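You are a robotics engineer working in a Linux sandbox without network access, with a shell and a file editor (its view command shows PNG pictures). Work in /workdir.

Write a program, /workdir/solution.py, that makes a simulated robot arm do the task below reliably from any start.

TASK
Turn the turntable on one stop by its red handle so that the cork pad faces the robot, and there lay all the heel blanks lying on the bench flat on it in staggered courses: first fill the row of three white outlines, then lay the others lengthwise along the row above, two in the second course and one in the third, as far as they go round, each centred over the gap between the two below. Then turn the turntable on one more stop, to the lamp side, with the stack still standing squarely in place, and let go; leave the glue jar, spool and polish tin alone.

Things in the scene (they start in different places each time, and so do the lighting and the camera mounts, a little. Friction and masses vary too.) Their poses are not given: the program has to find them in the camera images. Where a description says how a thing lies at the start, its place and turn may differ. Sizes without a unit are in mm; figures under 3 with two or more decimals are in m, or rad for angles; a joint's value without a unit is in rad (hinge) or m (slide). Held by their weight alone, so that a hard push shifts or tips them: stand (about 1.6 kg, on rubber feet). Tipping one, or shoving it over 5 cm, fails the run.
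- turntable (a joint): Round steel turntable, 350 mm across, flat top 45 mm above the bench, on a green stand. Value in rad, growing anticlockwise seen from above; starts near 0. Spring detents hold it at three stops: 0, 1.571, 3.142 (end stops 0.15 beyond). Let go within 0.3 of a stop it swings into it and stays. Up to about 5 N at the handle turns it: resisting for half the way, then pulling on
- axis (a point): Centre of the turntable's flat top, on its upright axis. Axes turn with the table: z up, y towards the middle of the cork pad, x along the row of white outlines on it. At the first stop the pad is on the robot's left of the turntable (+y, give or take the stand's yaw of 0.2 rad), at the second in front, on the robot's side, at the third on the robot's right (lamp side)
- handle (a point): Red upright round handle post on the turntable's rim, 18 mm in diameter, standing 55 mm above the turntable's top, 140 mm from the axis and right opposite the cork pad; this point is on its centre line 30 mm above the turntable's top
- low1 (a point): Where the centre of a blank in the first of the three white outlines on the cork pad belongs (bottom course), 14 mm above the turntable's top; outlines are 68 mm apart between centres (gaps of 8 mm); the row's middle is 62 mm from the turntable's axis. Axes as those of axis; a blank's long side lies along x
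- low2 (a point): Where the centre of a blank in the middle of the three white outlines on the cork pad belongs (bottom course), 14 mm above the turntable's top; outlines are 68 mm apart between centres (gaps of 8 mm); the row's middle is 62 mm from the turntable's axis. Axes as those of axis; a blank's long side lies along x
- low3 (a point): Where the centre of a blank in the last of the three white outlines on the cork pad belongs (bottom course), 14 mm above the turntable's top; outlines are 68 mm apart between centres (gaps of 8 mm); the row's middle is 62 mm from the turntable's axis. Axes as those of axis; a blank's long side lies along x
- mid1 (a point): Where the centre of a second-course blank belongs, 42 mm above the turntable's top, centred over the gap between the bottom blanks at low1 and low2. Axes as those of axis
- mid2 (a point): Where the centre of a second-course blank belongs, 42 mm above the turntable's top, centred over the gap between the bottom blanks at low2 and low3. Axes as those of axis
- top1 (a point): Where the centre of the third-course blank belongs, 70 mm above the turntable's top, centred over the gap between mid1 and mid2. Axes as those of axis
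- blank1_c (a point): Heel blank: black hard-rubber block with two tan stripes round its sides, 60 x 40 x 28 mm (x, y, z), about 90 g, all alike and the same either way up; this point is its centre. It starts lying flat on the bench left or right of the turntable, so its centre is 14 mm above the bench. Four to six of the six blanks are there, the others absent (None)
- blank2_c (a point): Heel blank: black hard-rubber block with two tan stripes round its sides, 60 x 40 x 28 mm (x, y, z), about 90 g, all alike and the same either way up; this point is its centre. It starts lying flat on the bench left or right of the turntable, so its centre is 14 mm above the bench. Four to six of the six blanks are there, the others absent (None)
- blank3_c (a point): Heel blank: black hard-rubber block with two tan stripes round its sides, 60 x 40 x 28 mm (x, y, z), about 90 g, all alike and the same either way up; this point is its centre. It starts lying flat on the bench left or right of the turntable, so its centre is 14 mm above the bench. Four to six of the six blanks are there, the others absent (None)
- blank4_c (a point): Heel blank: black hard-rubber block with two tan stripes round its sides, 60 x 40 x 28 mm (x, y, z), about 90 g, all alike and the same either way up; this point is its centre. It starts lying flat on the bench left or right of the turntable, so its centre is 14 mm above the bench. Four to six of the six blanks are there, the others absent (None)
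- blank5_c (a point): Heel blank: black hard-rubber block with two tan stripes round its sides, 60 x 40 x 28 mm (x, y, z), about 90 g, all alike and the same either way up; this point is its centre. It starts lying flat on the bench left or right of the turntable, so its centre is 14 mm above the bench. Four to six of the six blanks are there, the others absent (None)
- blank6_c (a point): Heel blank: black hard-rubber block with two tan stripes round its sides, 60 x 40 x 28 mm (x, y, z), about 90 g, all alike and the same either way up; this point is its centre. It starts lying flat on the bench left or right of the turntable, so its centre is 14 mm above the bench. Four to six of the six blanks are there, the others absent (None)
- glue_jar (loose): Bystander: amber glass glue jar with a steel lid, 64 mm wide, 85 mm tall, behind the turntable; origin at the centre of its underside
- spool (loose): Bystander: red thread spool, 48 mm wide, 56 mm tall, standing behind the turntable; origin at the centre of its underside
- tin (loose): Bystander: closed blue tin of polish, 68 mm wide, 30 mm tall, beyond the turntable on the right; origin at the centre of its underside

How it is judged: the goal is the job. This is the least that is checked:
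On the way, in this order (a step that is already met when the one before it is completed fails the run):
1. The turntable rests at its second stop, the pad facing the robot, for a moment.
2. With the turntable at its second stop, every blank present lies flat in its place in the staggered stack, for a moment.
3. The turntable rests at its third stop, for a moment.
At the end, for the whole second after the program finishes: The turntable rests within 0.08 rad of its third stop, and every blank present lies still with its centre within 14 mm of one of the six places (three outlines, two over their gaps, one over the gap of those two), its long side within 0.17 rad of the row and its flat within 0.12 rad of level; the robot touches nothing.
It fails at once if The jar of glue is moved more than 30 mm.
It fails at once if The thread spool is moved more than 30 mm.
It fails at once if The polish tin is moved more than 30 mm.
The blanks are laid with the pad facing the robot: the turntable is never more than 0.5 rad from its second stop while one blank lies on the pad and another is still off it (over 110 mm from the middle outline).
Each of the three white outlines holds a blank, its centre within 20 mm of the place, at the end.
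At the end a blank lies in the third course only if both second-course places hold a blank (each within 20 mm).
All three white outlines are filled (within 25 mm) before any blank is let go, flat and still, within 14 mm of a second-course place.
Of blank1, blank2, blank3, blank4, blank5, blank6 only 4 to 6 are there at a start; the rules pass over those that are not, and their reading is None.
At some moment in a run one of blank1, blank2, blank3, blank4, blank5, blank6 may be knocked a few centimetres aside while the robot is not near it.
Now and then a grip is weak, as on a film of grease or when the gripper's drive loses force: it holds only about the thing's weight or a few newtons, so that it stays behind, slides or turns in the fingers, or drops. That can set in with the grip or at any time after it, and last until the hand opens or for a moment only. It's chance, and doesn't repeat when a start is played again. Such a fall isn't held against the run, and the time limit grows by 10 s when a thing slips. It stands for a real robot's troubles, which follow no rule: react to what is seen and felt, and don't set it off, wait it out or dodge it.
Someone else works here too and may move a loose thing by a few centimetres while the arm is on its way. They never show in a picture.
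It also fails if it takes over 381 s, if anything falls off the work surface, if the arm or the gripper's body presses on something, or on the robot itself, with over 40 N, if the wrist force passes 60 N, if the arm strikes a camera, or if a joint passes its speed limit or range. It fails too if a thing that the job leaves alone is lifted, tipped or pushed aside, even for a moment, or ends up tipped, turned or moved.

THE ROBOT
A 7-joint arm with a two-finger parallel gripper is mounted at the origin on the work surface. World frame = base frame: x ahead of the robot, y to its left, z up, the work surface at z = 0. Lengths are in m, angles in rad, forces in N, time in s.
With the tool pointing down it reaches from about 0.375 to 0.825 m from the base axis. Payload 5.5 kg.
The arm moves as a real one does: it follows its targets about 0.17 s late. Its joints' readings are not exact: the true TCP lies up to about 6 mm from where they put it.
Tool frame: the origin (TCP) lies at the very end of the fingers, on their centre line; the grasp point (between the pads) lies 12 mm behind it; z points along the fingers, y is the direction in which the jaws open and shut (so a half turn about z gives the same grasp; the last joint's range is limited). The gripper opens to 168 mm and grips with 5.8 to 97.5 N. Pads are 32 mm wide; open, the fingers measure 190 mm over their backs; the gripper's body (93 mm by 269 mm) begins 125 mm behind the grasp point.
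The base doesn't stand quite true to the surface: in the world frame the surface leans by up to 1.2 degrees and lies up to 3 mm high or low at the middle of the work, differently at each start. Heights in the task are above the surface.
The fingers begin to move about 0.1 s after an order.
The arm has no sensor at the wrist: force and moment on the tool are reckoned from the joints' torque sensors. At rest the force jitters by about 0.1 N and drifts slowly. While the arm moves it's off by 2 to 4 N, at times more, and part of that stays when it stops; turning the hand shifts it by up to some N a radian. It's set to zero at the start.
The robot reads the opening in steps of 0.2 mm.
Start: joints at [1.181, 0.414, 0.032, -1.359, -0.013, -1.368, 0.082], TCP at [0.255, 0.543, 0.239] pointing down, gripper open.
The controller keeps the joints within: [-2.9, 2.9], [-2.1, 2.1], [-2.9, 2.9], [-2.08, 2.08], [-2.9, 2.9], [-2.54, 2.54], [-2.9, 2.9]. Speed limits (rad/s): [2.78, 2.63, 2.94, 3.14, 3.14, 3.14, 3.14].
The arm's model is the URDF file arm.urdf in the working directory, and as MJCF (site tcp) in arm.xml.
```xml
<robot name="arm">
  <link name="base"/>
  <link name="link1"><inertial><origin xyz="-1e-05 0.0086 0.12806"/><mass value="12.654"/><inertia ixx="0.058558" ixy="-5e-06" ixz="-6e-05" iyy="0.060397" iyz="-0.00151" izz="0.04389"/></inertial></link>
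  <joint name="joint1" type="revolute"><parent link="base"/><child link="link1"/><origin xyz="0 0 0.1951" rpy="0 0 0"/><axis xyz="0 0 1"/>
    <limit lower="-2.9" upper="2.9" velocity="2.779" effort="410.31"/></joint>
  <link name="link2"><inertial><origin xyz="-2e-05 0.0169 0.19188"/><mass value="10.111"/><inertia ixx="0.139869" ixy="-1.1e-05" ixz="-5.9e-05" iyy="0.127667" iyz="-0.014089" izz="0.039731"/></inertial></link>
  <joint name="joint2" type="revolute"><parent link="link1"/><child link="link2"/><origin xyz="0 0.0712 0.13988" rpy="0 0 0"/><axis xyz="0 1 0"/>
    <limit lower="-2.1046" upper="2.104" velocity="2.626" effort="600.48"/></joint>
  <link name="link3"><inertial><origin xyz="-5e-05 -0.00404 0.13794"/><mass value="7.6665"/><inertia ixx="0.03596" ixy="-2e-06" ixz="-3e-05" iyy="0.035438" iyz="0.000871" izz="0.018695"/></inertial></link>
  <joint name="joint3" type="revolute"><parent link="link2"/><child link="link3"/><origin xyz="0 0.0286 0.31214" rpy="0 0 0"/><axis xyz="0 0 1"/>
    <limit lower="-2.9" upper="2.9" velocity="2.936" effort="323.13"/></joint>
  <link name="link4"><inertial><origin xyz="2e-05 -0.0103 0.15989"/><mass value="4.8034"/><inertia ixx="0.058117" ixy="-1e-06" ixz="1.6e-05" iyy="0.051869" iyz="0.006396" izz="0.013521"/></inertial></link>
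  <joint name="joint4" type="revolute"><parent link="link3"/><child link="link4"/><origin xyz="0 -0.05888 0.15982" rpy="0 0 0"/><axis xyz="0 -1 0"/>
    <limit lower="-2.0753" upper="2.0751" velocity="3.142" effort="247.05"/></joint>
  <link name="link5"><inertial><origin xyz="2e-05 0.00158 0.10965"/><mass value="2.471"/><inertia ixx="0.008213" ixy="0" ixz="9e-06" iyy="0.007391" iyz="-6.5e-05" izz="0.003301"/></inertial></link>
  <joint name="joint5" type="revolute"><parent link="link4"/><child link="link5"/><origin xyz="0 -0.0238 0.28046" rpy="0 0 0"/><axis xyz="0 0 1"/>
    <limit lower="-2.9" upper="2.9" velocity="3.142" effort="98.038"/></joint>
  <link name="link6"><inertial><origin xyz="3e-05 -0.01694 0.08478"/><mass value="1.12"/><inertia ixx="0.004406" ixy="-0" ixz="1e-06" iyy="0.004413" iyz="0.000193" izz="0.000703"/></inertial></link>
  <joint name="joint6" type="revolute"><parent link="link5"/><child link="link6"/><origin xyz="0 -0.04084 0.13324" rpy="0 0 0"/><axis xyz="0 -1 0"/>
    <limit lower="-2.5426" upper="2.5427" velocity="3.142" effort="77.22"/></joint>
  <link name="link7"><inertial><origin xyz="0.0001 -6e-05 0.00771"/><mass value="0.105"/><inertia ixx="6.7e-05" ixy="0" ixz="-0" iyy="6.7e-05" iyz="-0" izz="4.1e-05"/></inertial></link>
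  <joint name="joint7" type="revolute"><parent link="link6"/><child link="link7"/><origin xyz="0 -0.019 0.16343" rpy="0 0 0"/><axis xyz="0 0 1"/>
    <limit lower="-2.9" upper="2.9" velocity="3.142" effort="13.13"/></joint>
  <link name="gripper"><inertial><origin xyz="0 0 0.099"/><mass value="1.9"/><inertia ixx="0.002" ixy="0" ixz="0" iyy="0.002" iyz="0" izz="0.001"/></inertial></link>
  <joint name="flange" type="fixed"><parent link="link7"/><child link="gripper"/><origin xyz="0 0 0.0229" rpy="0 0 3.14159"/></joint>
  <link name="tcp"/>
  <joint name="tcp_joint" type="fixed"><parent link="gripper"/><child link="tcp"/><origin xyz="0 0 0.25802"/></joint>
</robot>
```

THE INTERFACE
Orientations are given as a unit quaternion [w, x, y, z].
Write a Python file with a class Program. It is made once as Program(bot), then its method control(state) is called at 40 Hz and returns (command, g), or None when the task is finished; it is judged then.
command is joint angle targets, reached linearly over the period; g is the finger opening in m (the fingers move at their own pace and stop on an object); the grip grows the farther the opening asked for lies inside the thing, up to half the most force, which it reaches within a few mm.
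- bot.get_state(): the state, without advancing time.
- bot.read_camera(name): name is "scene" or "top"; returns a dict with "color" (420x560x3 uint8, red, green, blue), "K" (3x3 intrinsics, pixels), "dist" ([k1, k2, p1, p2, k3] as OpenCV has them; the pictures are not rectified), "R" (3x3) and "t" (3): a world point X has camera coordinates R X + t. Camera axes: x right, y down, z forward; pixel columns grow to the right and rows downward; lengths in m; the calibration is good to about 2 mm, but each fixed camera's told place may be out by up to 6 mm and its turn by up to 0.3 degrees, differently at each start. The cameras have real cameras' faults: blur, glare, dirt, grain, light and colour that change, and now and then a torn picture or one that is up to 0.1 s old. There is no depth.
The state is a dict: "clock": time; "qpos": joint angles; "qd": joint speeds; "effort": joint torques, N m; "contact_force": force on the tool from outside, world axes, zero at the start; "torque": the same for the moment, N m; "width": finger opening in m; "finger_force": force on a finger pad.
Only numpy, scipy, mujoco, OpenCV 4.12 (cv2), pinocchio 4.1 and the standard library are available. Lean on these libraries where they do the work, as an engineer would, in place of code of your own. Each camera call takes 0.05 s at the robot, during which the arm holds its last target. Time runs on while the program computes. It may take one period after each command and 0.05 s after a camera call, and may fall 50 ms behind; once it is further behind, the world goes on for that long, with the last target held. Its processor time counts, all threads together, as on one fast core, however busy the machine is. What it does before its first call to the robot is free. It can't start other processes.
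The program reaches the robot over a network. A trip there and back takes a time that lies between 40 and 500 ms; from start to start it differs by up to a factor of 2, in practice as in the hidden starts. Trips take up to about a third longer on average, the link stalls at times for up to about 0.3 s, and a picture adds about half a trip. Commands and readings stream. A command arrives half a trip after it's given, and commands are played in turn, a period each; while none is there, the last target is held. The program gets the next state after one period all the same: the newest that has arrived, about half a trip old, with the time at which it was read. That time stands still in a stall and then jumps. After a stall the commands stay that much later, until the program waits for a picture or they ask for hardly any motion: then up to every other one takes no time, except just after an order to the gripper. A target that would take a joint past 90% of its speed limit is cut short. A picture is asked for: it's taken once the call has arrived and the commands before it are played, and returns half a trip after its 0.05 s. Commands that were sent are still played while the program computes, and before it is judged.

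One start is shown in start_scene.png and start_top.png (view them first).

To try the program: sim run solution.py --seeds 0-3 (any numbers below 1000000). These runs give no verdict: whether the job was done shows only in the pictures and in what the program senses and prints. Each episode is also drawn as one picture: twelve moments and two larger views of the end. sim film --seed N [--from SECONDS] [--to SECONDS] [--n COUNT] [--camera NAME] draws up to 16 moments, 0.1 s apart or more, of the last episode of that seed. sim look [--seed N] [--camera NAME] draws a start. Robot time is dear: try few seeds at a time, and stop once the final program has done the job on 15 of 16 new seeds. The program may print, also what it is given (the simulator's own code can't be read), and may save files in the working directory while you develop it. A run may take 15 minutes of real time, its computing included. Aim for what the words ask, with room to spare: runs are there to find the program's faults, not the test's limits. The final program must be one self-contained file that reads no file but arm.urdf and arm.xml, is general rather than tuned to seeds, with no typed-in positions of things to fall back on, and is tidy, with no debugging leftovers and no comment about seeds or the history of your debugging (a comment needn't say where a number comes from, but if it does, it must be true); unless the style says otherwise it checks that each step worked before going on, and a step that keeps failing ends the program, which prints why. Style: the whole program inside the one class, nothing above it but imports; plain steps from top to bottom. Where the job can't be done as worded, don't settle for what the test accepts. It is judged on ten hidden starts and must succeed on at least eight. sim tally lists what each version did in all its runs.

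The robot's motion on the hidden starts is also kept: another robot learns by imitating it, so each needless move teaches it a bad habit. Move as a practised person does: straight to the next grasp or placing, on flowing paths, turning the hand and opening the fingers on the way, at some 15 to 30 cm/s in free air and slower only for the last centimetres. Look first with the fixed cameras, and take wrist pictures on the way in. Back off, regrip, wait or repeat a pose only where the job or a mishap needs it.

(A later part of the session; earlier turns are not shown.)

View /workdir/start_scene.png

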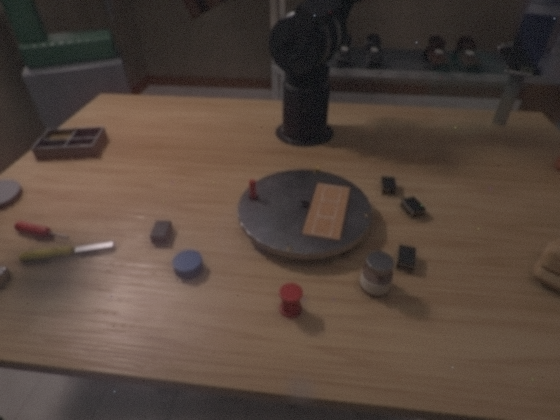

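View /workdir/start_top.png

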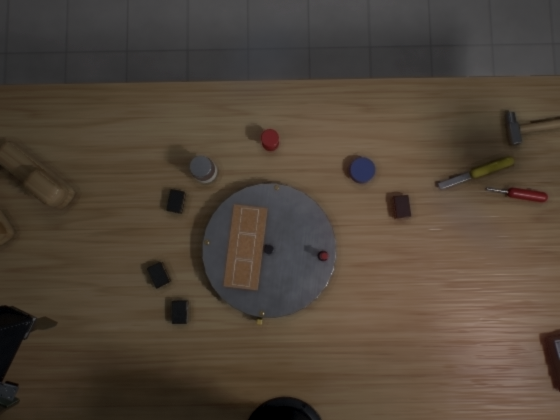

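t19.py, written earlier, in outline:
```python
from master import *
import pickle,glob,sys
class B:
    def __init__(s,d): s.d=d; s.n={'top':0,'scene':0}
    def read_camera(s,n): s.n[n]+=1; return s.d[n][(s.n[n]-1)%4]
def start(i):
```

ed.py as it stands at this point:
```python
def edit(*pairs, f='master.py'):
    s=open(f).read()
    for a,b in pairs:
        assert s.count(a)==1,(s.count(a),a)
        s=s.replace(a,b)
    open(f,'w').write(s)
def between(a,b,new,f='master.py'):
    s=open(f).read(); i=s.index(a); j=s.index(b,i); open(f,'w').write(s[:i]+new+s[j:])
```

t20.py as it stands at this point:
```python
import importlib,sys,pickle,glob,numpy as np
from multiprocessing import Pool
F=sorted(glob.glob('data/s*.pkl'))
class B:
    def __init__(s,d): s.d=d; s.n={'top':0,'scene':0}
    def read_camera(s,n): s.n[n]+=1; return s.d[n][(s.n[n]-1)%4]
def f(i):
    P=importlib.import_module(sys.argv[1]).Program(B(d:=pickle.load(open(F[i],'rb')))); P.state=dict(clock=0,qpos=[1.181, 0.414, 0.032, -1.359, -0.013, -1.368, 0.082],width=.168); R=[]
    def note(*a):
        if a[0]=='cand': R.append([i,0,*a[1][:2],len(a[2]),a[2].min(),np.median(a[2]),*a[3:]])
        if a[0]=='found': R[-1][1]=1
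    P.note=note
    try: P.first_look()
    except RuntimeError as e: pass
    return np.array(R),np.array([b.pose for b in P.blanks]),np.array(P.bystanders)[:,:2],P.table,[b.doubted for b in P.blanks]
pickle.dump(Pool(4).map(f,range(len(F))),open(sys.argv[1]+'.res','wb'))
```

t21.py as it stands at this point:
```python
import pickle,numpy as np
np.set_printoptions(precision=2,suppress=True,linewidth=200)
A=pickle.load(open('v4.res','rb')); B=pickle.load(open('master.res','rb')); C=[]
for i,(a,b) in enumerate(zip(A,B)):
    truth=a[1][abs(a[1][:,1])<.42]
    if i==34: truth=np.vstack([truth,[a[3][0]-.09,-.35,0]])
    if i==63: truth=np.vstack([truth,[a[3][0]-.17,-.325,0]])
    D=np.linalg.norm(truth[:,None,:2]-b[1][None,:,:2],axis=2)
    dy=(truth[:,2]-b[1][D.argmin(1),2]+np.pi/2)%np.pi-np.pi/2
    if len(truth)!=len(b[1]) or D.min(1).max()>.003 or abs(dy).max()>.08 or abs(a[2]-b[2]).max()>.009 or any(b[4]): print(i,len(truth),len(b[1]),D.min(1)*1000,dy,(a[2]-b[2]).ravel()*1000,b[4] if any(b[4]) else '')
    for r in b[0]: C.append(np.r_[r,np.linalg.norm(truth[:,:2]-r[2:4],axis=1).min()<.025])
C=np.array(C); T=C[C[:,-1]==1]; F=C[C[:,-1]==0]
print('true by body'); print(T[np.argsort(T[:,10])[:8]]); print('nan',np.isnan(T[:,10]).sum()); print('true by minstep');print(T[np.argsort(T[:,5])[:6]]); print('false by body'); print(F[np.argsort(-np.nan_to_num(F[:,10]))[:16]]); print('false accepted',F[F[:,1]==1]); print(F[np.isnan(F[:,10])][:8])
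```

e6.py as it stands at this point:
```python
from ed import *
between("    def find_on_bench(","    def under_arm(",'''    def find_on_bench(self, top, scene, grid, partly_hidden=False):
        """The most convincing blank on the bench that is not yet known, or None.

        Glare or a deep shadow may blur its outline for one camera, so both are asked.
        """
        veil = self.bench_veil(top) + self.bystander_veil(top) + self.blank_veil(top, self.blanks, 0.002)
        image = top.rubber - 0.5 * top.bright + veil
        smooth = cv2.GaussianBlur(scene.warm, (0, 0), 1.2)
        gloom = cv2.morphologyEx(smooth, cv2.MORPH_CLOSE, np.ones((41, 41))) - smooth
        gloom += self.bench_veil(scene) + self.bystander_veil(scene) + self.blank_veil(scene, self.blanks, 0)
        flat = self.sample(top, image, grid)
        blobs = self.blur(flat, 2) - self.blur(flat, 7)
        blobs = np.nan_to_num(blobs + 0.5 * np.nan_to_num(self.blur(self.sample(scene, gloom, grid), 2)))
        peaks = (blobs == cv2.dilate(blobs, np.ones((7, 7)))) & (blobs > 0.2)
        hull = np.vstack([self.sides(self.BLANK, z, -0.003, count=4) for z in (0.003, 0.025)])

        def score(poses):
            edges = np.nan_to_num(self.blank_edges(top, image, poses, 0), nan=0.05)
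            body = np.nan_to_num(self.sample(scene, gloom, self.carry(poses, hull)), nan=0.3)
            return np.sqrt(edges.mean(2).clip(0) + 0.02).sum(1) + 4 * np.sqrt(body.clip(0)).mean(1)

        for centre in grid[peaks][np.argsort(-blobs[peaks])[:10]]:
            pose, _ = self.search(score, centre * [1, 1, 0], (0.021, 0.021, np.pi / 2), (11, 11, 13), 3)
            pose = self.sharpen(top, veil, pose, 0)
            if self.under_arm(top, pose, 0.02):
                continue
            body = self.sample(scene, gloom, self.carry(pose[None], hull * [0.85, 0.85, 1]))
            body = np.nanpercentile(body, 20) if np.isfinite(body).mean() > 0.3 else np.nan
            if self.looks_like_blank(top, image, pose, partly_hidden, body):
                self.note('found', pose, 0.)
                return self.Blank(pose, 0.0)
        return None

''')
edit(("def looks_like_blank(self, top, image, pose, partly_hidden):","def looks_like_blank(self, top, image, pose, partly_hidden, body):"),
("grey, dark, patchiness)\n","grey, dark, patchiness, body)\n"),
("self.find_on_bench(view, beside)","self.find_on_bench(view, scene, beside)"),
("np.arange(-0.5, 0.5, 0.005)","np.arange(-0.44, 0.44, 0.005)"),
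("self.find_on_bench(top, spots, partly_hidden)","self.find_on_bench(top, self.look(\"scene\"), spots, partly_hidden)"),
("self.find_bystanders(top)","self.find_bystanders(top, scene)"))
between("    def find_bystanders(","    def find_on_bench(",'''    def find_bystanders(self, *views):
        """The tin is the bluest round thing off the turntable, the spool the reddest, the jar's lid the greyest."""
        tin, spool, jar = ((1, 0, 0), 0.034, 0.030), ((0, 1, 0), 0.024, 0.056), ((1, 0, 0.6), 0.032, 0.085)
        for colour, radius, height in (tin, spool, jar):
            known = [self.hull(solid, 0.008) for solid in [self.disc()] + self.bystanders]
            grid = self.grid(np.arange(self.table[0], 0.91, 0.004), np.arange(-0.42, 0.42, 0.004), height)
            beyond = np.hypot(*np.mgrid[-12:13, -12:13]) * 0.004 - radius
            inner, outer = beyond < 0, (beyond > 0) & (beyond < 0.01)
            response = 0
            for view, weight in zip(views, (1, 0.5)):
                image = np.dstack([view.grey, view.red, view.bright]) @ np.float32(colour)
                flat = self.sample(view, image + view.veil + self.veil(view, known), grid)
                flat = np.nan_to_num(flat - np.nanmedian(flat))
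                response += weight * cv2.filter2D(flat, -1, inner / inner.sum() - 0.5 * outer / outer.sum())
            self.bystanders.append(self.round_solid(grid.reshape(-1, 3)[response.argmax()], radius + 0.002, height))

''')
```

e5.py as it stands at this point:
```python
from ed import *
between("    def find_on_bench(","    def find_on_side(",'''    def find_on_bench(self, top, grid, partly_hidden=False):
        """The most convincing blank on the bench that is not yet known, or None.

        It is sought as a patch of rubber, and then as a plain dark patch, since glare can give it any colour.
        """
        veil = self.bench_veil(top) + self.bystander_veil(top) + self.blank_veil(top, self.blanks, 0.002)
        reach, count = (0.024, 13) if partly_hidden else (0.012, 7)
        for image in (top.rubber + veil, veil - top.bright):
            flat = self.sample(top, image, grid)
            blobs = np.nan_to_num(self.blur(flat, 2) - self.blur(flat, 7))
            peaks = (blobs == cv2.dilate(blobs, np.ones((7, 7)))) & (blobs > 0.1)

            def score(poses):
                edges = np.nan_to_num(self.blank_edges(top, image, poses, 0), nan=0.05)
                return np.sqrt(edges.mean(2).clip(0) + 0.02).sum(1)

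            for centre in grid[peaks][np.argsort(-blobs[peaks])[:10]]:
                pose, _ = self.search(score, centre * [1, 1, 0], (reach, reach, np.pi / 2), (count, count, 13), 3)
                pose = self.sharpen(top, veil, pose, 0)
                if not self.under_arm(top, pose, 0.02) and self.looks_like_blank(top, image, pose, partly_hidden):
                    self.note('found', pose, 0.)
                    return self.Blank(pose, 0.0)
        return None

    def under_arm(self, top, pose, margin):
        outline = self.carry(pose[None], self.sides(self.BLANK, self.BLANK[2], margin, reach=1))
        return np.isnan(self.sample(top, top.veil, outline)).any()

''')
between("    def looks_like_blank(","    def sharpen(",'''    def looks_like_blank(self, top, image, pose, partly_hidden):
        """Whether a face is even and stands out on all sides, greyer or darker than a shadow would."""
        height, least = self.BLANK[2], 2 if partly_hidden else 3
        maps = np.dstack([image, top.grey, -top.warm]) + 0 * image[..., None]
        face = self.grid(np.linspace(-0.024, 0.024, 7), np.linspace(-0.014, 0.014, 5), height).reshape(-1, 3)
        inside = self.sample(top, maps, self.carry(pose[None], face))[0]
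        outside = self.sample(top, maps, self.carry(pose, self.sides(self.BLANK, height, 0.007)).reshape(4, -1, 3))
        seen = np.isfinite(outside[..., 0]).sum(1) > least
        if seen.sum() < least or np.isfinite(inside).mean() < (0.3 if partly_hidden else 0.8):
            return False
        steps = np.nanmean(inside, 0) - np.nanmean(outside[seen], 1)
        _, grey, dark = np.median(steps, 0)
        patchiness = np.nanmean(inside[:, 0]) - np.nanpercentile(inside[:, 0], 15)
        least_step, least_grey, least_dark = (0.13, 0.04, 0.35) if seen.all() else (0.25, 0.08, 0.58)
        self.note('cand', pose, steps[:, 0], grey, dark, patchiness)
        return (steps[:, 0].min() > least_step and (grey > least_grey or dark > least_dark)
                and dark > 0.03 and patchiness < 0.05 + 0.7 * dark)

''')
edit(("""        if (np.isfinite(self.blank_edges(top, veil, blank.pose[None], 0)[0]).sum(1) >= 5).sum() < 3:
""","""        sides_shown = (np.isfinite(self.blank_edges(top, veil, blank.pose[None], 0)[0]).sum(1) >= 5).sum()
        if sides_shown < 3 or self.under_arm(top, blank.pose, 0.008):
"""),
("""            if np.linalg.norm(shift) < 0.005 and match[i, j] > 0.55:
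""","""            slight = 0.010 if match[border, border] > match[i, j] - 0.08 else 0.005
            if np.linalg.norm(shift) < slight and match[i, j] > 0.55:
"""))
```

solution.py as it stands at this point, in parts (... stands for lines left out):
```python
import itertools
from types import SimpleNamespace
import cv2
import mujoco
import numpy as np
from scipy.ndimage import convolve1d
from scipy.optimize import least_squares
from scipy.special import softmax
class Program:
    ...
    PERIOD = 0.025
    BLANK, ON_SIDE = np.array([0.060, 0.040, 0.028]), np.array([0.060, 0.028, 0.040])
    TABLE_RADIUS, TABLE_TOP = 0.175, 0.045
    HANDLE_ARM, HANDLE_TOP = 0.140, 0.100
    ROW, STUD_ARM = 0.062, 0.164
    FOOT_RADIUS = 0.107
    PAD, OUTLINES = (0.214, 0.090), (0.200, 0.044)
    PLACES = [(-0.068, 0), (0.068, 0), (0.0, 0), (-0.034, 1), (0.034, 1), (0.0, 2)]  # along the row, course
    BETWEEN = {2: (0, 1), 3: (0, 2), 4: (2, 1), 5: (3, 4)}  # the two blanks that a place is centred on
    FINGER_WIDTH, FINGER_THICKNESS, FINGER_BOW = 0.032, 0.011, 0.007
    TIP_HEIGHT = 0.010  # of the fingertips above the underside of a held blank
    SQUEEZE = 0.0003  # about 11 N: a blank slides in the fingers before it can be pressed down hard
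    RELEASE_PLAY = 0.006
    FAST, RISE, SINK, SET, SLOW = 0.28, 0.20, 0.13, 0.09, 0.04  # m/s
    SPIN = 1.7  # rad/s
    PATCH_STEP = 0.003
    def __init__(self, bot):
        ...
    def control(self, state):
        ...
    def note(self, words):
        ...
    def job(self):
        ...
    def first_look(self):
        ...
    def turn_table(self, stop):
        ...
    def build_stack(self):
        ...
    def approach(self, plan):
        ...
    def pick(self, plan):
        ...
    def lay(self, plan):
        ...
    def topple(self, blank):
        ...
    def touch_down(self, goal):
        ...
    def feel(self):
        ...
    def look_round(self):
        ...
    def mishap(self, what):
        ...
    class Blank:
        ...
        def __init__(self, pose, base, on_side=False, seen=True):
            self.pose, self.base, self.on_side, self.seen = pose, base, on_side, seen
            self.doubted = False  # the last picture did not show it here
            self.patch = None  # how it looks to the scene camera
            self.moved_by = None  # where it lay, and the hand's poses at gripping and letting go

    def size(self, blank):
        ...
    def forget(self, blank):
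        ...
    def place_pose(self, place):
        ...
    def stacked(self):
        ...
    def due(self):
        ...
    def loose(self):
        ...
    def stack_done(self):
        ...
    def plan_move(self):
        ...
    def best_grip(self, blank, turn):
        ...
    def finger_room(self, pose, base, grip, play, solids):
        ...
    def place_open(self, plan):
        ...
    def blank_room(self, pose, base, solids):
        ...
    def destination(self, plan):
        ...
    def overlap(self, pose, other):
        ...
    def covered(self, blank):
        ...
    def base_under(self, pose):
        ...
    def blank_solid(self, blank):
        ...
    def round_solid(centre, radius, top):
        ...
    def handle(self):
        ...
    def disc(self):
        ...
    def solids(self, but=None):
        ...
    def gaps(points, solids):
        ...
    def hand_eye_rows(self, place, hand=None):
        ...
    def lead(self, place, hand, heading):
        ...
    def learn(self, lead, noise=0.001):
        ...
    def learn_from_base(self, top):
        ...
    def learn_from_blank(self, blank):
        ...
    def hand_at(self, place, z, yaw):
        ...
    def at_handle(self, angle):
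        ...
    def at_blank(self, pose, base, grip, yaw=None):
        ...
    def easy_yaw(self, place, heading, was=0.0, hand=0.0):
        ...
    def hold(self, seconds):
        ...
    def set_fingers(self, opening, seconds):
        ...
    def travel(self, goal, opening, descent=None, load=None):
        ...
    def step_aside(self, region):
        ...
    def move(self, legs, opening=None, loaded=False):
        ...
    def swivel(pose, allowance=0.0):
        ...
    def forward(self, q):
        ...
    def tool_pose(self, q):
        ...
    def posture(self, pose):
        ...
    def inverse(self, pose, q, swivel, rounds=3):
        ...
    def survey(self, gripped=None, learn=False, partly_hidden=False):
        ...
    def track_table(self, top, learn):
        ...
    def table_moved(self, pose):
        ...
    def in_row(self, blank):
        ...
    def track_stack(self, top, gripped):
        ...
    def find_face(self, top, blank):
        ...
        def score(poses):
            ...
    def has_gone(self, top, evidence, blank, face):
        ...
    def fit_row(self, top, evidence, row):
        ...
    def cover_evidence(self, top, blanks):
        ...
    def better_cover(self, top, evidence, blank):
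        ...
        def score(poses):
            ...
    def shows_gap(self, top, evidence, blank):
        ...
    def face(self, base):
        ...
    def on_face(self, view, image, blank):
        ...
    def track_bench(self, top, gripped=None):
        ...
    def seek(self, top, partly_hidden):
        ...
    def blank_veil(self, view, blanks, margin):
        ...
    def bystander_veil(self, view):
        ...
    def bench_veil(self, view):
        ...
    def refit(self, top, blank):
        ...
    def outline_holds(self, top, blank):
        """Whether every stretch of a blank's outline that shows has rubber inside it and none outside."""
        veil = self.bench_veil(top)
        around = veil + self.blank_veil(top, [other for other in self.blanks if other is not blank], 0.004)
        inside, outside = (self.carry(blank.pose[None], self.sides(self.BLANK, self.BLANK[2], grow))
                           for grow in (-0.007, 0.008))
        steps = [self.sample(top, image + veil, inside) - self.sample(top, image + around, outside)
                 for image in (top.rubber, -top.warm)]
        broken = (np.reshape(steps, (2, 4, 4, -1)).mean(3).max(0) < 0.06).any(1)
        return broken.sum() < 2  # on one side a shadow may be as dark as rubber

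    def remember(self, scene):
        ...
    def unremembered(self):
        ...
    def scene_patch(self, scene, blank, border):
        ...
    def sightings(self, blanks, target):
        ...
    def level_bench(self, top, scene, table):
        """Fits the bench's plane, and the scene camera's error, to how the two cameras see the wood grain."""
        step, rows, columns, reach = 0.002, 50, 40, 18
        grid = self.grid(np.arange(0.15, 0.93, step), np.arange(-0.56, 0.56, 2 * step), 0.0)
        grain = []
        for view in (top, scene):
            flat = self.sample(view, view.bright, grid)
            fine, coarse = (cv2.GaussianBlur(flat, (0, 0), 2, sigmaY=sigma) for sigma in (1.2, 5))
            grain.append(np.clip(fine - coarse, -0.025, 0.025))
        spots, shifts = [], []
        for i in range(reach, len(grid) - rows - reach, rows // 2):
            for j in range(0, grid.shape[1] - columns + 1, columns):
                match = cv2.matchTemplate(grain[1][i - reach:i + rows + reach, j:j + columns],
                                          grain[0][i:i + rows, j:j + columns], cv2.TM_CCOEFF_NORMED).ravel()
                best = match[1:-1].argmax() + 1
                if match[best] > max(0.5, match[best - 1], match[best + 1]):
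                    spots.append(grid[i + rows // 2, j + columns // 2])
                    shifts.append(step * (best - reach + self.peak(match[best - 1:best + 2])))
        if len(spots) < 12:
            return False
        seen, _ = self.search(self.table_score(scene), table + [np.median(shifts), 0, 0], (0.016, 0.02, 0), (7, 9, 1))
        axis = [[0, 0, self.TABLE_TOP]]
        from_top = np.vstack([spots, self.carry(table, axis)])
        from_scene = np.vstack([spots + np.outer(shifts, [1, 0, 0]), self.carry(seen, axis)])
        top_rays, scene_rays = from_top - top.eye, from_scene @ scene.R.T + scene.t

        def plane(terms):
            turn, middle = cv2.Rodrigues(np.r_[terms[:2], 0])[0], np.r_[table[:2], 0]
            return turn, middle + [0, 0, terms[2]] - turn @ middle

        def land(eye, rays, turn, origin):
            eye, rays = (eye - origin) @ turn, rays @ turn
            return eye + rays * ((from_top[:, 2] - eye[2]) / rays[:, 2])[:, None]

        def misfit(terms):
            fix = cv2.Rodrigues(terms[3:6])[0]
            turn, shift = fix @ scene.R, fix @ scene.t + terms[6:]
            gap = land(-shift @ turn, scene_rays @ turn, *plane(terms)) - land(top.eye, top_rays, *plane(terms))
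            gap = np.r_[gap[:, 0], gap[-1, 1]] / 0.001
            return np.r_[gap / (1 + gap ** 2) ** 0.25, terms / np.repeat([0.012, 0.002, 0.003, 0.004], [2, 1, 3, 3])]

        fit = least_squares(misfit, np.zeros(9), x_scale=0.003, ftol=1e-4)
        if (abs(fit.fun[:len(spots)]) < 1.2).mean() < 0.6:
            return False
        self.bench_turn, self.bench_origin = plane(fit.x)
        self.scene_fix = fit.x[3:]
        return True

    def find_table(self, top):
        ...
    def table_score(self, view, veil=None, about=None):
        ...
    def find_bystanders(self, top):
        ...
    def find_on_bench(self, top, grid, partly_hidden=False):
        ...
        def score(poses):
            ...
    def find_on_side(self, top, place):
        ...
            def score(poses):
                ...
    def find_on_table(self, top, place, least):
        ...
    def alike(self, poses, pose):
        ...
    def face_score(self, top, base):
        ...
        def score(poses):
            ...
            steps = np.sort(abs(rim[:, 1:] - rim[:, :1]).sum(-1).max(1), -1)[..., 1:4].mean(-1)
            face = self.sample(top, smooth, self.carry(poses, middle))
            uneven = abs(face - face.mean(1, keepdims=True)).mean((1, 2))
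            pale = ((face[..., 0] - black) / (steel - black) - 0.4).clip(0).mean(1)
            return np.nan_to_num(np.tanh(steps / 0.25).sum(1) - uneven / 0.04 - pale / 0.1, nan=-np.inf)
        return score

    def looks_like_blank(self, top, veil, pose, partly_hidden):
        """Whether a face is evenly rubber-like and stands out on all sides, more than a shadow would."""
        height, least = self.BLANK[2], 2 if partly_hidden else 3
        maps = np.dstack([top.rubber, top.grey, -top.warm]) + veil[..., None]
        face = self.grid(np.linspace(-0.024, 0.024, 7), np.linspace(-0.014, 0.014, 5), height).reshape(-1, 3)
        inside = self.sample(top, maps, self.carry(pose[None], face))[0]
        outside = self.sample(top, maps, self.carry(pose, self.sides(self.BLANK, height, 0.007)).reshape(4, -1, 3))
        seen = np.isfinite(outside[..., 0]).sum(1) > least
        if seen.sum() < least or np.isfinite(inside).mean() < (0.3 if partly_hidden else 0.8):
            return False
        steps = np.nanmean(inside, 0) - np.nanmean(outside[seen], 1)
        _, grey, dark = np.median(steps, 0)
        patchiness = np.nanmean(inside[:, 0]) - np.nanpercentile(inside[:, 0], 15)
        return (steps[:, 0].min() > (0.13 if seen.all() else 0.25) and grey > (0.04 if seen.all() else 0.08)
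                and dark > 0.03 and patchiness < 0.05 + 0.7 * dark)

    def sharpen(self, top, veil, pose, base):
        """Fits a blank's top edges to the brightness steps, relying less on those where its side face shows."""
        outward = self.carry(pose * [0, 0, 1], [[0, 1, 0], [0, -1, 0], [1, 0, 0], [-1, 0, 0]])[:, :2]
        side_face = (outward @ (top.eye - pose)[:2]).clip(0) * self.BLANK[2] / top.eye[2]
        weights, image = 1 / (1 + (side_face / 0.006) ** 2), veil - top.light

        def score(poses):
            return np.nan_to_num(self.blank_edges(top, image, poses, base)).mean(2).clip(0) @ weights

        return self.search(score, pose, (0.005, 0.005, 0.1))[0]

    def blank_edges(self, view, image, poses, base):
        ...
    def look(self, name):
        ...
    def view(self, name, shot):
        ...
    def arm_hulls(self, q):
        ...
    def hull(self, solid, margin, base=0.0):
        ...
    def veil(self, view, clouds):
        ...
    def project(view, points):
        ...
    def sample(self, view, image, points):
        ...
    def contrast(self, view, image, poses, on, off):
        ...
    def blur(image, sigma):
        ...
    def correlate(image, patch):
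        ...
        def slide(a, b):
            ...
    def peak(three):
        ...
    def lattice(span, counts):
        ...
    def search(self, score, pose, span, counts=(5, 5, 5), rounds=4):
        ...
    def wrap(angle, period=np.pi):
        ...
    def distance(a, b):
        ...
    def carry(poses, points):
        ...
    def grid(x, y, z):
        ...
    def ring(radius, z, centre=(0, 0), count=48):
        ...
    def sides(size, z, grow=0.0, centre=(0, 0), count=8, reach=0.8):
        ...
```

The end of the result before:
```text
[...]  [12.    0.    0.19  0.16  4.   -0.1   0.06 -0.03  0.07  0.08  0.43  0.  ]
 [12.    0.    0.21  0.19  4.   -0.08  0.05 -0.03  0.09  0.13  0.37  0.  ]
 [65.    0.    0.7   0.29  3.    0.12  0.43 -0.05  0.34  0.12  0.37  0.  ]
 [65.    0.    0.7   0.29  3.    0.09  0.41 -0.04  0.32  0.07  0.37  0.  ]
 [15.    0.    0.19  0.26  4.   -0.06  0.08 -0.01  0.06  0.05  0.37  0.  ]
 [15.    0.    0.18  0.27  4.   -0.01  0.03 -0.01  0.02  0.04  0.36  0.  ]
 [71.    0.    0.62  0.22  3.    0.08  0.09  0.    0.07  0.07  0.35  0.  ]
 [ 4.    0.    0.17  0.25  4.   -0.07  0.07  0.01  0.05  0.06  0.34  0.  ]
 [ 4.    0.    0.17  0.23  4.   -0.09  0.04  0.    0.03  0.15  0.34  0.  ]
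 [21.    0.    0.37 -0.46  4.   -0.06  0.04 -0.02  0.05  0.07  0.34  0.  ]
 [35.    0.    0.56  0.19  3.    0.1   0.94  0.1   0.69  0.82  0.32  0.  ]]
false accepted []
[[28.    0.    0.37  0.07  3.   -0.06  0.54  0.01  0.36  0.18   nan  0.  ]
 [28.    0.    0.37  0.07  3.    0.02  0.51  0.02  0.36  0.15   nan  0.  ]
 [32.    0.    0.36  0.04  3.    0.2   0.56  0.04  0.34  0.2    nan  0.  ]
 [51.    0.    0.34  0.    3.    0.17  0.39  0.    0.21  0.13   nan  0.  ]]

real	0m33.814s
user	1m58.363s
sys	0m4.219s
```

```bash
cd /workdir && cat > t22.py <<'E'
from t19 import *
R=pickle.load(open('master.res','rb')); ims=[]
for i,x,y in eval(sys.argv[1]):
    P,d=start(i); c=(x,y); ims.append(np.vstack([crop(P,d,n,c,[b.pose for b in P.blanks]) for n in('top','scene')])); cv2.putText(ims[-1],str(i),(3,16),0,.6,(0,255,255),2); print(i,P.scene_fix.round(4),P.bench_origin.round(4))
while len(ims)%8: ims.append(ims[0]*0)
cv2.imwrite('a.png',np.vstack([np.hstack(ims[i:i+8]) for i in range(0,len(ims),8)]))
E
python t22.py "[(33,.63,.26),(33,.62,-.21),(12,.48,-.26),(12,.37,-.3),(54,.54,-.35),(16,.57,-.28),(45,.7,.09),(14,.6,.2)]"; python - <<'E'
import pickle,numpy as np
np.set_printoptions(precision=3,suppress=True,linewidth=200)
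A=pickle.load(open('v4.res','rb')); B=pickle.load(open('master.res','rb'))
for i in (13,14,24,34,35,58,63):
    r=B[i][0]; print(r[(r[:,1]==0)&(r[:,10]>.4)][:2]); 
    D=np.linalg.norm(A[i][1][:,None,:2]-B[i][1][None,:,:2],axis=2); print('   v4',A[i][1][D.min(1)>.01])
E
```

View /workdir/a.png

```text
33 [ 0.0033 -0.0044  0.0001 -0.0077 -0.0044 -0.0005] [0.     0.     0.0071]
33 [ 0.0033 -0.0044  0.0001 -0.0077 -0.0044 -0.0005] [0.     0.     0.0071]
12 [-0.002  -0.003   0.0016 -0.001   0.001   0.0001] [ 0.0001 -0.     -0.0074]
12 [-0.002  -0.003   0.0016 -0.001   0.001   0.0001] [ 0.0001 -0.     -0.0074]
54 [-0.0019 -0.0001 -0.0005 -0.0026 -0.0002 -0.0002] [ 0.0001  0.     -0.0081]
16 [-0.0022  0.0025  0.0002  0.0037  0.0048 -0.0005] [0.     0.     0.0015]
45 [-0.0025 -0.0022  0.0003 -0.0061  0.0048 -0.0013] [0.     0.     0.0025]
14 [-0.0008  0.0003 -0.0002 -0.0024  0.0014  0.0016] [ 0.     -0.     -0.0037]
[]
   v4 [[ 0.333 -0.316  0.347]]
[[14.     0.     0.386 -0.307  4.     0.078  1.094  0.309  0.396  0.123  0.587]
 [14.     0.     0.386 -0.307  4.     0.085  1.259  0.312  0.503  0.093  0.588]]
   v4 [[ 0.386 -0.307  0.013]]
[[24.     0.     0.354 -0.3    4.    -0.02   1.059  0.319  0.384  0.127  0.61 ]
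 [24.     0.     0.354 -0.3    4.     0.03   1.092  0.333  0.393  0.139  0.614]]
   v4 [[ 0.354 -0.3   -0.282]]
[[34.     0.     0.443 -0.348  4.     0.079  0.851  0.25   0.295  0.114  0.596]
 [34.     0.     0.443 -0.348  4.     0.079  0.851  0.25   0.295  0.114  0.596]]
   v4 []
[[35.     0.     0.47  -0.327  4.     0.044  4.583  0.751  2.281  0.108  0.577]
 [35.     0.     0.47  -0.327  4.     0.044  4.583  0.751  2.281  0.108  0.577]]
   v4 [[ 0.463 -0.305  0.363]]
[[58.     0.     0.358 -0.353  4.     0.05   1.461  0.661  0.138  0.233  0.549]
 [58.     0.     0.358 -0.353  4.    -0.051  1.405  0.601  0.162  0.235  0.562]]
   v4 [[ 0.362 -0.33   0.267]]
[[63.     0.     0.364 -0.27   4.     0.362  0.381  0.003  0.277  0.201  0.577]
 [63.     0.     0.364 -0.27   4.     0.374  0.424  0.018  0.292  0.216  0.575]]
   v4 []
```

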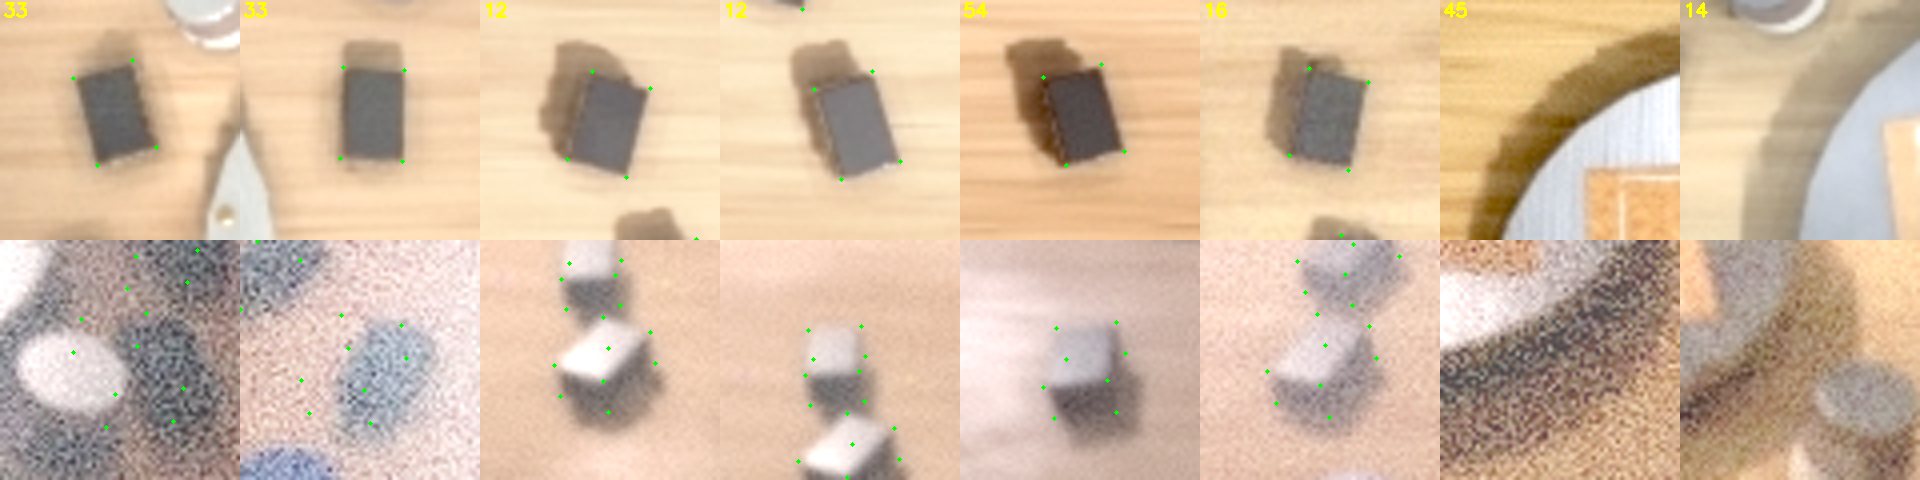

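```bash
cd /workdir && cat > t23.py <<'E'
import pickle,glob,cv2,numpy as np
F=sorted(glob.glob('data/s1*.pkl')); out=[]; n=0
def prep(c):
    g=np.log(c.astype('f').mean(2)+10); return cv2.GaussianBlur(g,(0,0),1.5)-cv2.GaussianBlur(g,(0,0),8)
for i,f in enumerate(F):
    d=pickle.load(open(f,'rb'))
    for name in d:
        G=[prep(s['color']) for s in d[name]]; M=np.median(G,0)
        for k,g in enumerate(G):
            n+=1; sh=[]
            for r in range(0,420,20):
                m=cv2.matchTemplate(g[r:r+20],M[r:r+20,40:-40],cv2.TM_CCOEFF_NORMED)[0]; sh.append(m.argmax()-40 if m.max()>m[40]+.05 else 0)
            if any(sh): print(i,name,k,sh); out.append(np.hstack([d[name][k]['color'],d[name][(k+1)%4]['color']]))
print(n)
cv2.imwrite('a.png',np.vstack([(o*(110/o.mean())).clip(0,255).astype('uint8') for o in out[:2]])[...,::-1])
E
python t23.py | sed 's/np.int64//g'
```

View /workdir/a.png

```text
512
Traceback (most recent call last):
  File "/workdir/t23.py", line 15, in <module>
    cv2.imwrite('a.png',np.vstack([(o*(110/o.mean())).clip(0,255).astype('uint8') for o in out[:2]])[...,::-1])
                        ~~~~~~~~~^^^^^^^^^^^^^^^^^^^^^^^^^^^^^^^^^^^^^^^^^^^^^^^^^^^^^^^^^^^^^^^^^^^
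ValueError: need at least one array to concatenate
```

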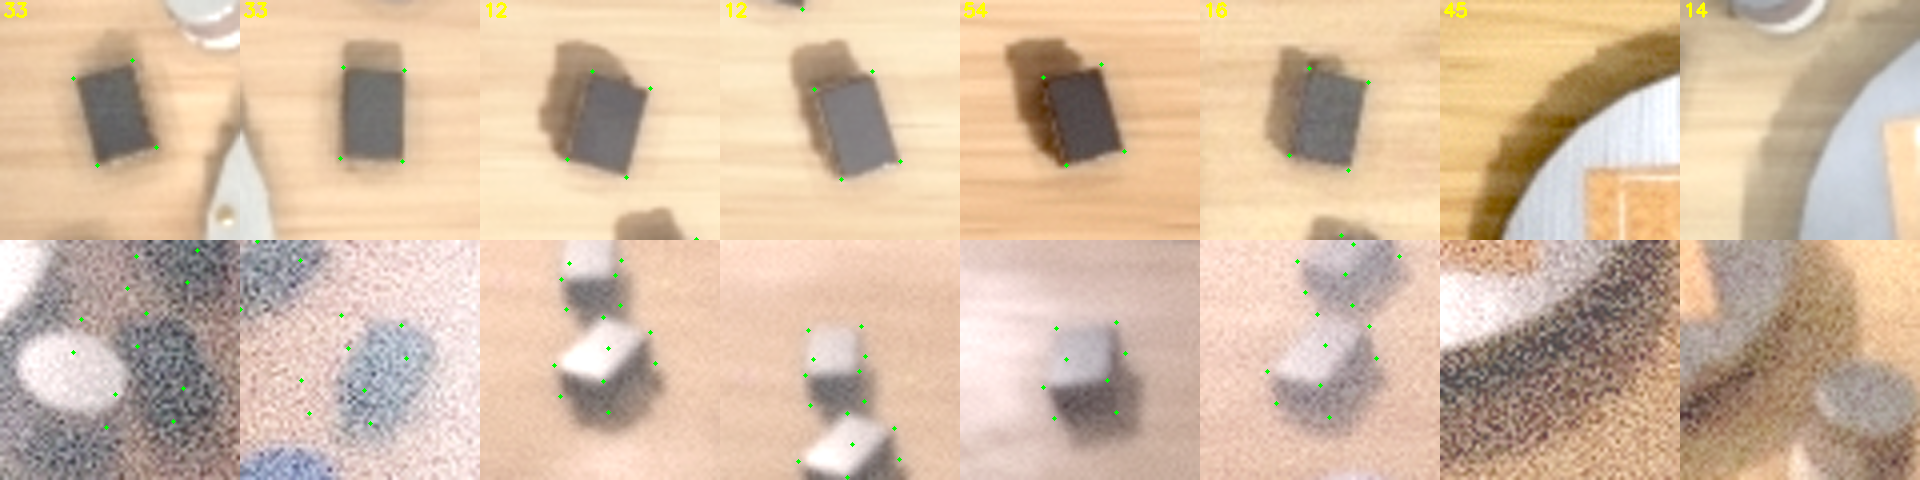

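```bash
cd /workdir && cat > t24.py <<'E'
from t19 import *
from multiprocessing import Pool
def f(i):
    P,d=start(i); v=P.views['scene']; sc=P.table_score(v); p,s=P.search(sc,P.table,(.04,.04,0),(21,21,1)); 
    return i,((p-P.table)[:2]*1000).round(1),round(float(s),1),round(float(sc(P.table[None])[0]),1),(P.scene_fix*1000).round(1),(P.bench_turn[2,:2]*1000).round(0)
for r in Pool(4).map(f,range(72)):
    if abs(r[1]).max()>2 or abs(r[4]).max()>6.5: print(*r)
P,d=start(33); v=P.views['scene']; c=d['scene'][0]['color'][...,::-1].astype('f'); im=np.ascontiguousarray((c*110/c.mean()).clip(0,255).astype('uint8'))
for x in P.project(v,P.ring(.175,.045,P.table)): cv2.circle(im,tuple(np.int32(x)),1,(0,255,0),-1)
cv2.imwrite('a.png',cv2.resize(im,None,fx=2,fy=2))
E
python t24.py
```

View /workdir/a.png

```text
1 [2.4 0.3] 13.2 13.0 [ 1.   1.5 -1.5  3.  -0.8  2.7] [10. 18.]
2 [-0.4 -0.6] 13.7 13.6 [-2.5 -3.7  0.2 -7.   3.3 -4.5] [-19.   0.]
3 [ 1.1 -0.5] 14.0 13.8 [ 4.1  0.9 -1.5 -1.5 -7.2  0.8] [ 2. 13.]
25 [ 1.3 -1. ] 12.0 11.7 [-1.4 -4.2  1.1 -7.5  1.  -0.7] [  4. -12.]
27 [2.6 0.3] 14.3 14.1 [-0.1 -1.6  0.4  1.3  0.5 -0. ] [-1.  1.]
33 [44.1 37.5] 2.7 -1.7 [ 3.3 -4.4  0.1 -7.7 -4.4 -0.5] [-12.  -1.]
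35 [0.6 0.3] 14.8 14.8 [-0.1  4.8  0.   6.7 -1.3 -0.9] [-0. -5.]
36 [2.5 0. ] 14.4 14.1 [ 2.8  2.   0.4  2.5 -3.2  3.8] [14. -7.]
39 [2.9 0.3] 12.7 12.4 [-1.3  3.6 -0.3  2.3  2.3 -2.7] [-16.  -5.]
51 [2.9 0. ] 15.3 15.0 [ 0.9  1.  -1.3 -0.5  1.6  0.9] [-9. 11.]
53 [ 2.7 -0.3] 16.3 15.9 [-1.7 -1.7 -0.7 -5.5  2.3 -2.2] [-13.   6.]
59 [ 2.2 -0.6] 15.8 15.4 [ 2.3 -1.5 -1.1 -3.2 -3.9  0.4] [-2. 12.]
63 [2.4 0.1] 14.4 13.9 [ 0.6 -1.2  2.1  4.8  0.5  4. ] [ 15. -15.]
65 [0.6 0.4] 15.4 15.2 [ 0.4  3.6  0.4  6.7  0.1 -2.1] [-16.  -6.]
66 [-0.6 -0.6] 13.6 13.5 [-0.7 -7.   0.9 -8.2  0.9  0.7] [10.  0.]
68 [2.4 0.4] 15.6 15.2 [-1.6  3.3 -1.2  3.2  0.8  1. ] [12.  9.]
```

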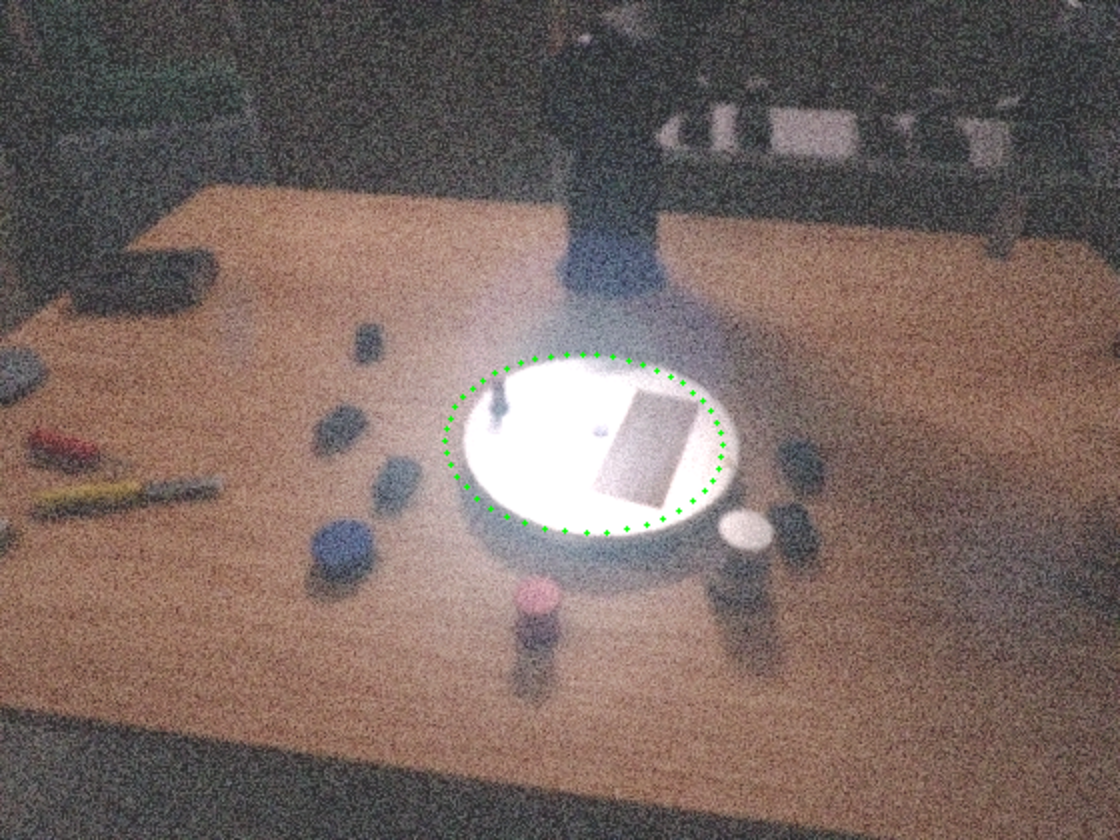

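```bash
cd /workdir && cat > e7.py <<'E'
from ed import *
between("    def looks_like_blank(","    def sharpen(",'''    def looks_like_blank(self, top, veil, pose, borne_out, partly_hidden):
        """Whether a face is even and stands out on all sides, greyer or darker than a shadow would.

        Less is asked of it if it is borne out by a dark body in the scene camera's picture.
        """
        height, least = self.BLANK[2], 2 if partly_hidden else 3
        maps = np.dstack([top.rubber, top.grey, -top.warm]) + veil[..., None]
        face = self.grid(np.linspace(-0.024, 0.024, 7), np.linspace(-0.014, 0.014, 5), height).reshape(-1, 3)
        inside = self.sample(top, maps, self.carry(pose[None], face))[0]
        outside = self.sample(top, maps, self.carry(pose, self.sides(self.BLANK, height, 0.007)).reshape(4, -1, 3))
        seen = np.isfinite(outside[..., 0]).sum(1) > least
        if seen.sum() < least or np.isfinite(inside).mean() < (0.3 if partly_hidden else 0.8):
            return False
        steps = np.nanmean(inside, 0) - np.nanmean(outside[seen], 1)
        rubber, grey, dark = np.median(steps, 0)
        patchiness = np.nanmean(inside[:, 0]) - np.nanpercentile(inside[:, 0], 15)
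        self.note('cand', pose, steps[:, 0], grey, dark, patchiness, borne_out)
        if borne_out and seen.all() and rubber + dark > 0.35 and patchiness < 0.5 * (rubber + dark):
            return True
        least_step, least_grey, least_dark = (0.13, 0.04, 0.35) if seen.all() else (0.25, 0.09, 0.58)
        return (steps[:, 0].min() > least_step and (grey > least_grey or dark > least_dark)
                and dark > 0.03 and patchiness < 0.05 + 0.7 * dark)

''')
edit(("""            body = np.nanpercentile(body, 20) if np.isfinite(body).mean() > 0.3 else np.nan
            if self.looks_like_blank(top, image, pose, partly_hidden, body):
""","""            borne_out = np.isfinite(body).mean() > 0.5 and np.nanpercentile(body, 20) > 0.25
            if self.looks_like_blank(top, veil, pose, borne_out, partly_hidden):
"""),
("""        seen, _ = self.search(self.table_score(scene), table + [np.median(shifts), 0, 0], (0.016, 0.02, 0), (7, 9, 1))
""","""        shining = SimpleNamespace(**{**vars(scene), "grey": scene.bright})  # for steel that mirrors a lamp
        for view in (scene, shining):
            seen, fit = self.search(self.table_score(view), table + [np.median(shifts), 0, 0], (0.016, 0.02, 0), (7, 9, 1))
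            if fit > 6:
                break
""".replace("            seen, fit = self.search(self.table_score(view), table + [np.median(shifts), 0, 0], (0.016","            guess = table + [np.median(shifts), 0, 0]\n            seen, fit = self.search(self.table_score(view), guess, (0.016").replace("fit","score").replace("table_scorescore","table_score")),
("""        broken = (np.reshape(steps, (2, 4, 4, -1)).mean(3).max(0) < 0.06).any(1)
        return broken.sum() < 2  # on one side a shadow may be as dark as rubber
""","""        steps = np.reshape(steps, (2, 4, 4, -1)).mean(3).max(0)
        if blank.faint is None:
            blank.faint = (steps < 0.15) & blank.seen
        broken = ((steps < 0.06) & ~blank.faint).any(1)
        return broken.sum() < 2  # on one side a shadow may be as dark as rubber
"""),
("            self.patch = None  # how","            self.faint = None  # the stretches of its outline that never showed clearly\n            self.patch = None  # how"),
("""                    self.note('found', pose, 0.)""","""XX""") if 0 else ("                self.note('found', pose, 0.)\n                return self.Blank(pose, 0.0)","                self.note('found', pose, 0.)\n                return self.Blank(pose, 0.0)"))
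E
python e7.py; python t20.py master; sed -i 's/-.17,-.325,0/-.16,-.27,0/' t21.py; python t21.py; python t24.py | grep '^33'
```

```text
4 4 4 [0.22 0.13 0.21 0.27] [ 0.    0.    0.03 -0.01] [  0.   0. -12.   0.   4.   0.] 
34 4 4 [0.44 0.05 0.23 2.33] [-0.   -0.    0.01  0.35] [-4.  0. -4.  0.  4.  0.] 
35 6 6 [ 0.08  0.25  0.11  0.09  0.06 23.68] [ 0.01  0.01  0.   -0.   -0.    0.08] [ 0.  0. -4. -4.  0.  0.] 
40 4 4 [0.11 0.28 0.16 0.14] [ 0.    0.01 -0.   -0.01] [  0.   0.  -4.   0. -12.  -8.] 
49 5 5 [0.16 0.05 0.13 0.23 0.35] [-0.02  0.    0.01  0.   -0.  ] [ -4.  -4. -12.  -4.   0.   0.] 
52 4 4 [0.12 0.09 0.17 0.15] [ 0.01 -0.01  0.01 -0.02] [  -4.    0.   -4.    0.  160. -620.] 
58 4 4 [ 0.03  0.11  0.56 23.47] [-0.    0.02  0.01 -0.04] [0. 0. 0. 0. 0. 0.] 
63 4 4 [ 0.16  0.36  0.06 10.28] [-0.01  0.01  0.    0.18] [ 0.  0. -4.  0.  0.  0.] 
true by body
[[12.    1.    0.48 -0.26  4.    0.71  1.16  0.28  0.69  0.09  0.    1.  ]
 [12.    1.    0.37 -0.3   4.    0.77  0.97  0.3   0.43  0.09  0.    1.  ]
 [60.    1.    0.62 -0.28  4.    0.77  1.21  0.36  0.6   0.1   0.    1.  ]
 [60.    1.    0.31 -0.31  4.    0.34  1.09  0.36  0.46  0.1   0.    1.  ]
 [54.    1.    0.54 -0.35  4.    1.34  1.45  0.38  0.84  0.15  0.    1.  ]
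 [41.    1.    0.6   0.29  4.    0.76  0.94  0.33  0.39  0.11  0.    1.  ]
 [33.    1.    0.32 -0.36  4.    0.94  1.25  0.36  0.63  0.09  0.    1.  ]
 [33.    1.    0.52  0.28  4.    1.17  1.25  0.36  0.65  0.15  0.    1.  ]]
nan 0
true by minstep
[[35.    1.    0.47 -0.33  4.    0.04  3.54  0.75  2.28  0.09  1.    1.  ]
 [34.    1.    0.44 -0.35  4.    0.12  0.74  0.25  0.3   0.09  1.    1.  ]
 [13.    1.    0.33 -0.32  4.    0.15  0.67  0.27  0.2   0.11  1.    1.  ]
 [52.    1.    0.57 -0.3   4.    0.19  0.83  0.3   0.3   0.07  1.    1.  ]
 [10.    1.    0.45 -0.32  4.    0.19  0.31  0.1   0.1   0.07  1.    1.  ]
 [66.    1.    0.3  -0.29  4.    0.22  0.3  -0.11  0.6   0.06  1.    1.  ]]
false by body
[[ 4.    0.    0.17  0.23  4.   -0.06  0.03  0.    0.03  0.11  1.    0.  ]
 [ 4.    0.    0.17  0.25  4.   -0.04  0.04  0.01  0.05  0.04  1.    0.  ]
 [14.    0.    0.6   0.2   3.    0.03  0.16  0.02  0.13  0.08  1.    0.  ]
 [12.    0.    0.21  0.19  4.   -0.09  0.02 -0.03  0.09  0.07  1.    0.  ]
 [12.    0.    0.19  0.16  4.   -0.1   0.03 -0.03  0.07  0.07  1.    0.  ]
 [13.    0.    0.59  0.15  3.    0.03  0.04  0.02  0.03  0.08  1.    0.  ]
 [15.    0.    0.19  0.26  4.   -0.04  0.04 -0.01  0.06  0.04  1.    0.  ]
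 [15.    0.    0.18  0.27  4.   -0.02  0.02 -0.01  0.02  0.02  1.    0.  ]
 [21.    0.    0.35 -0.45  4.   -0.02  0.04 -0.01  0.04  0.04  1.    0.  ]
 [21.    0.    0.37 -0.46  4.   -0.07  0.02 -0.02  0.05  0.05  1.    0.  ]
 [45.    0.    0.72  0.07  3.    0.07  0.2   0.04  0.05  0.08  1.    0.  ]
 [35.    0.    0.56  0.19  3.    0.08  0.65  0.1   0.69  0.75  1.    0.  ]
 [39.    0.    0.64  0.15  3.   -0.02  0.24 -0.1   0.14  0.09  1.    0.  ]
 [45.    0.    0.7   0.09  3.   -0.17 -0.14 -0.19  0.17  0.21  1.    0.  ]
 [71.    0.    0.62  0.22  3.    0.04  0.07  0.    0.07  0.06  1.    0.  ]
 [67.    0.    0.19  0.28  4.   -0.06  0.02 -0.    0.05  0.11  1.    0.  ]]
false accepted []
[]
33 [15. 24.] 2.4 -0.3 [ 2.7  2.6 -0.1  6.1 -3.2 -1.2] [-14.   1.]
```

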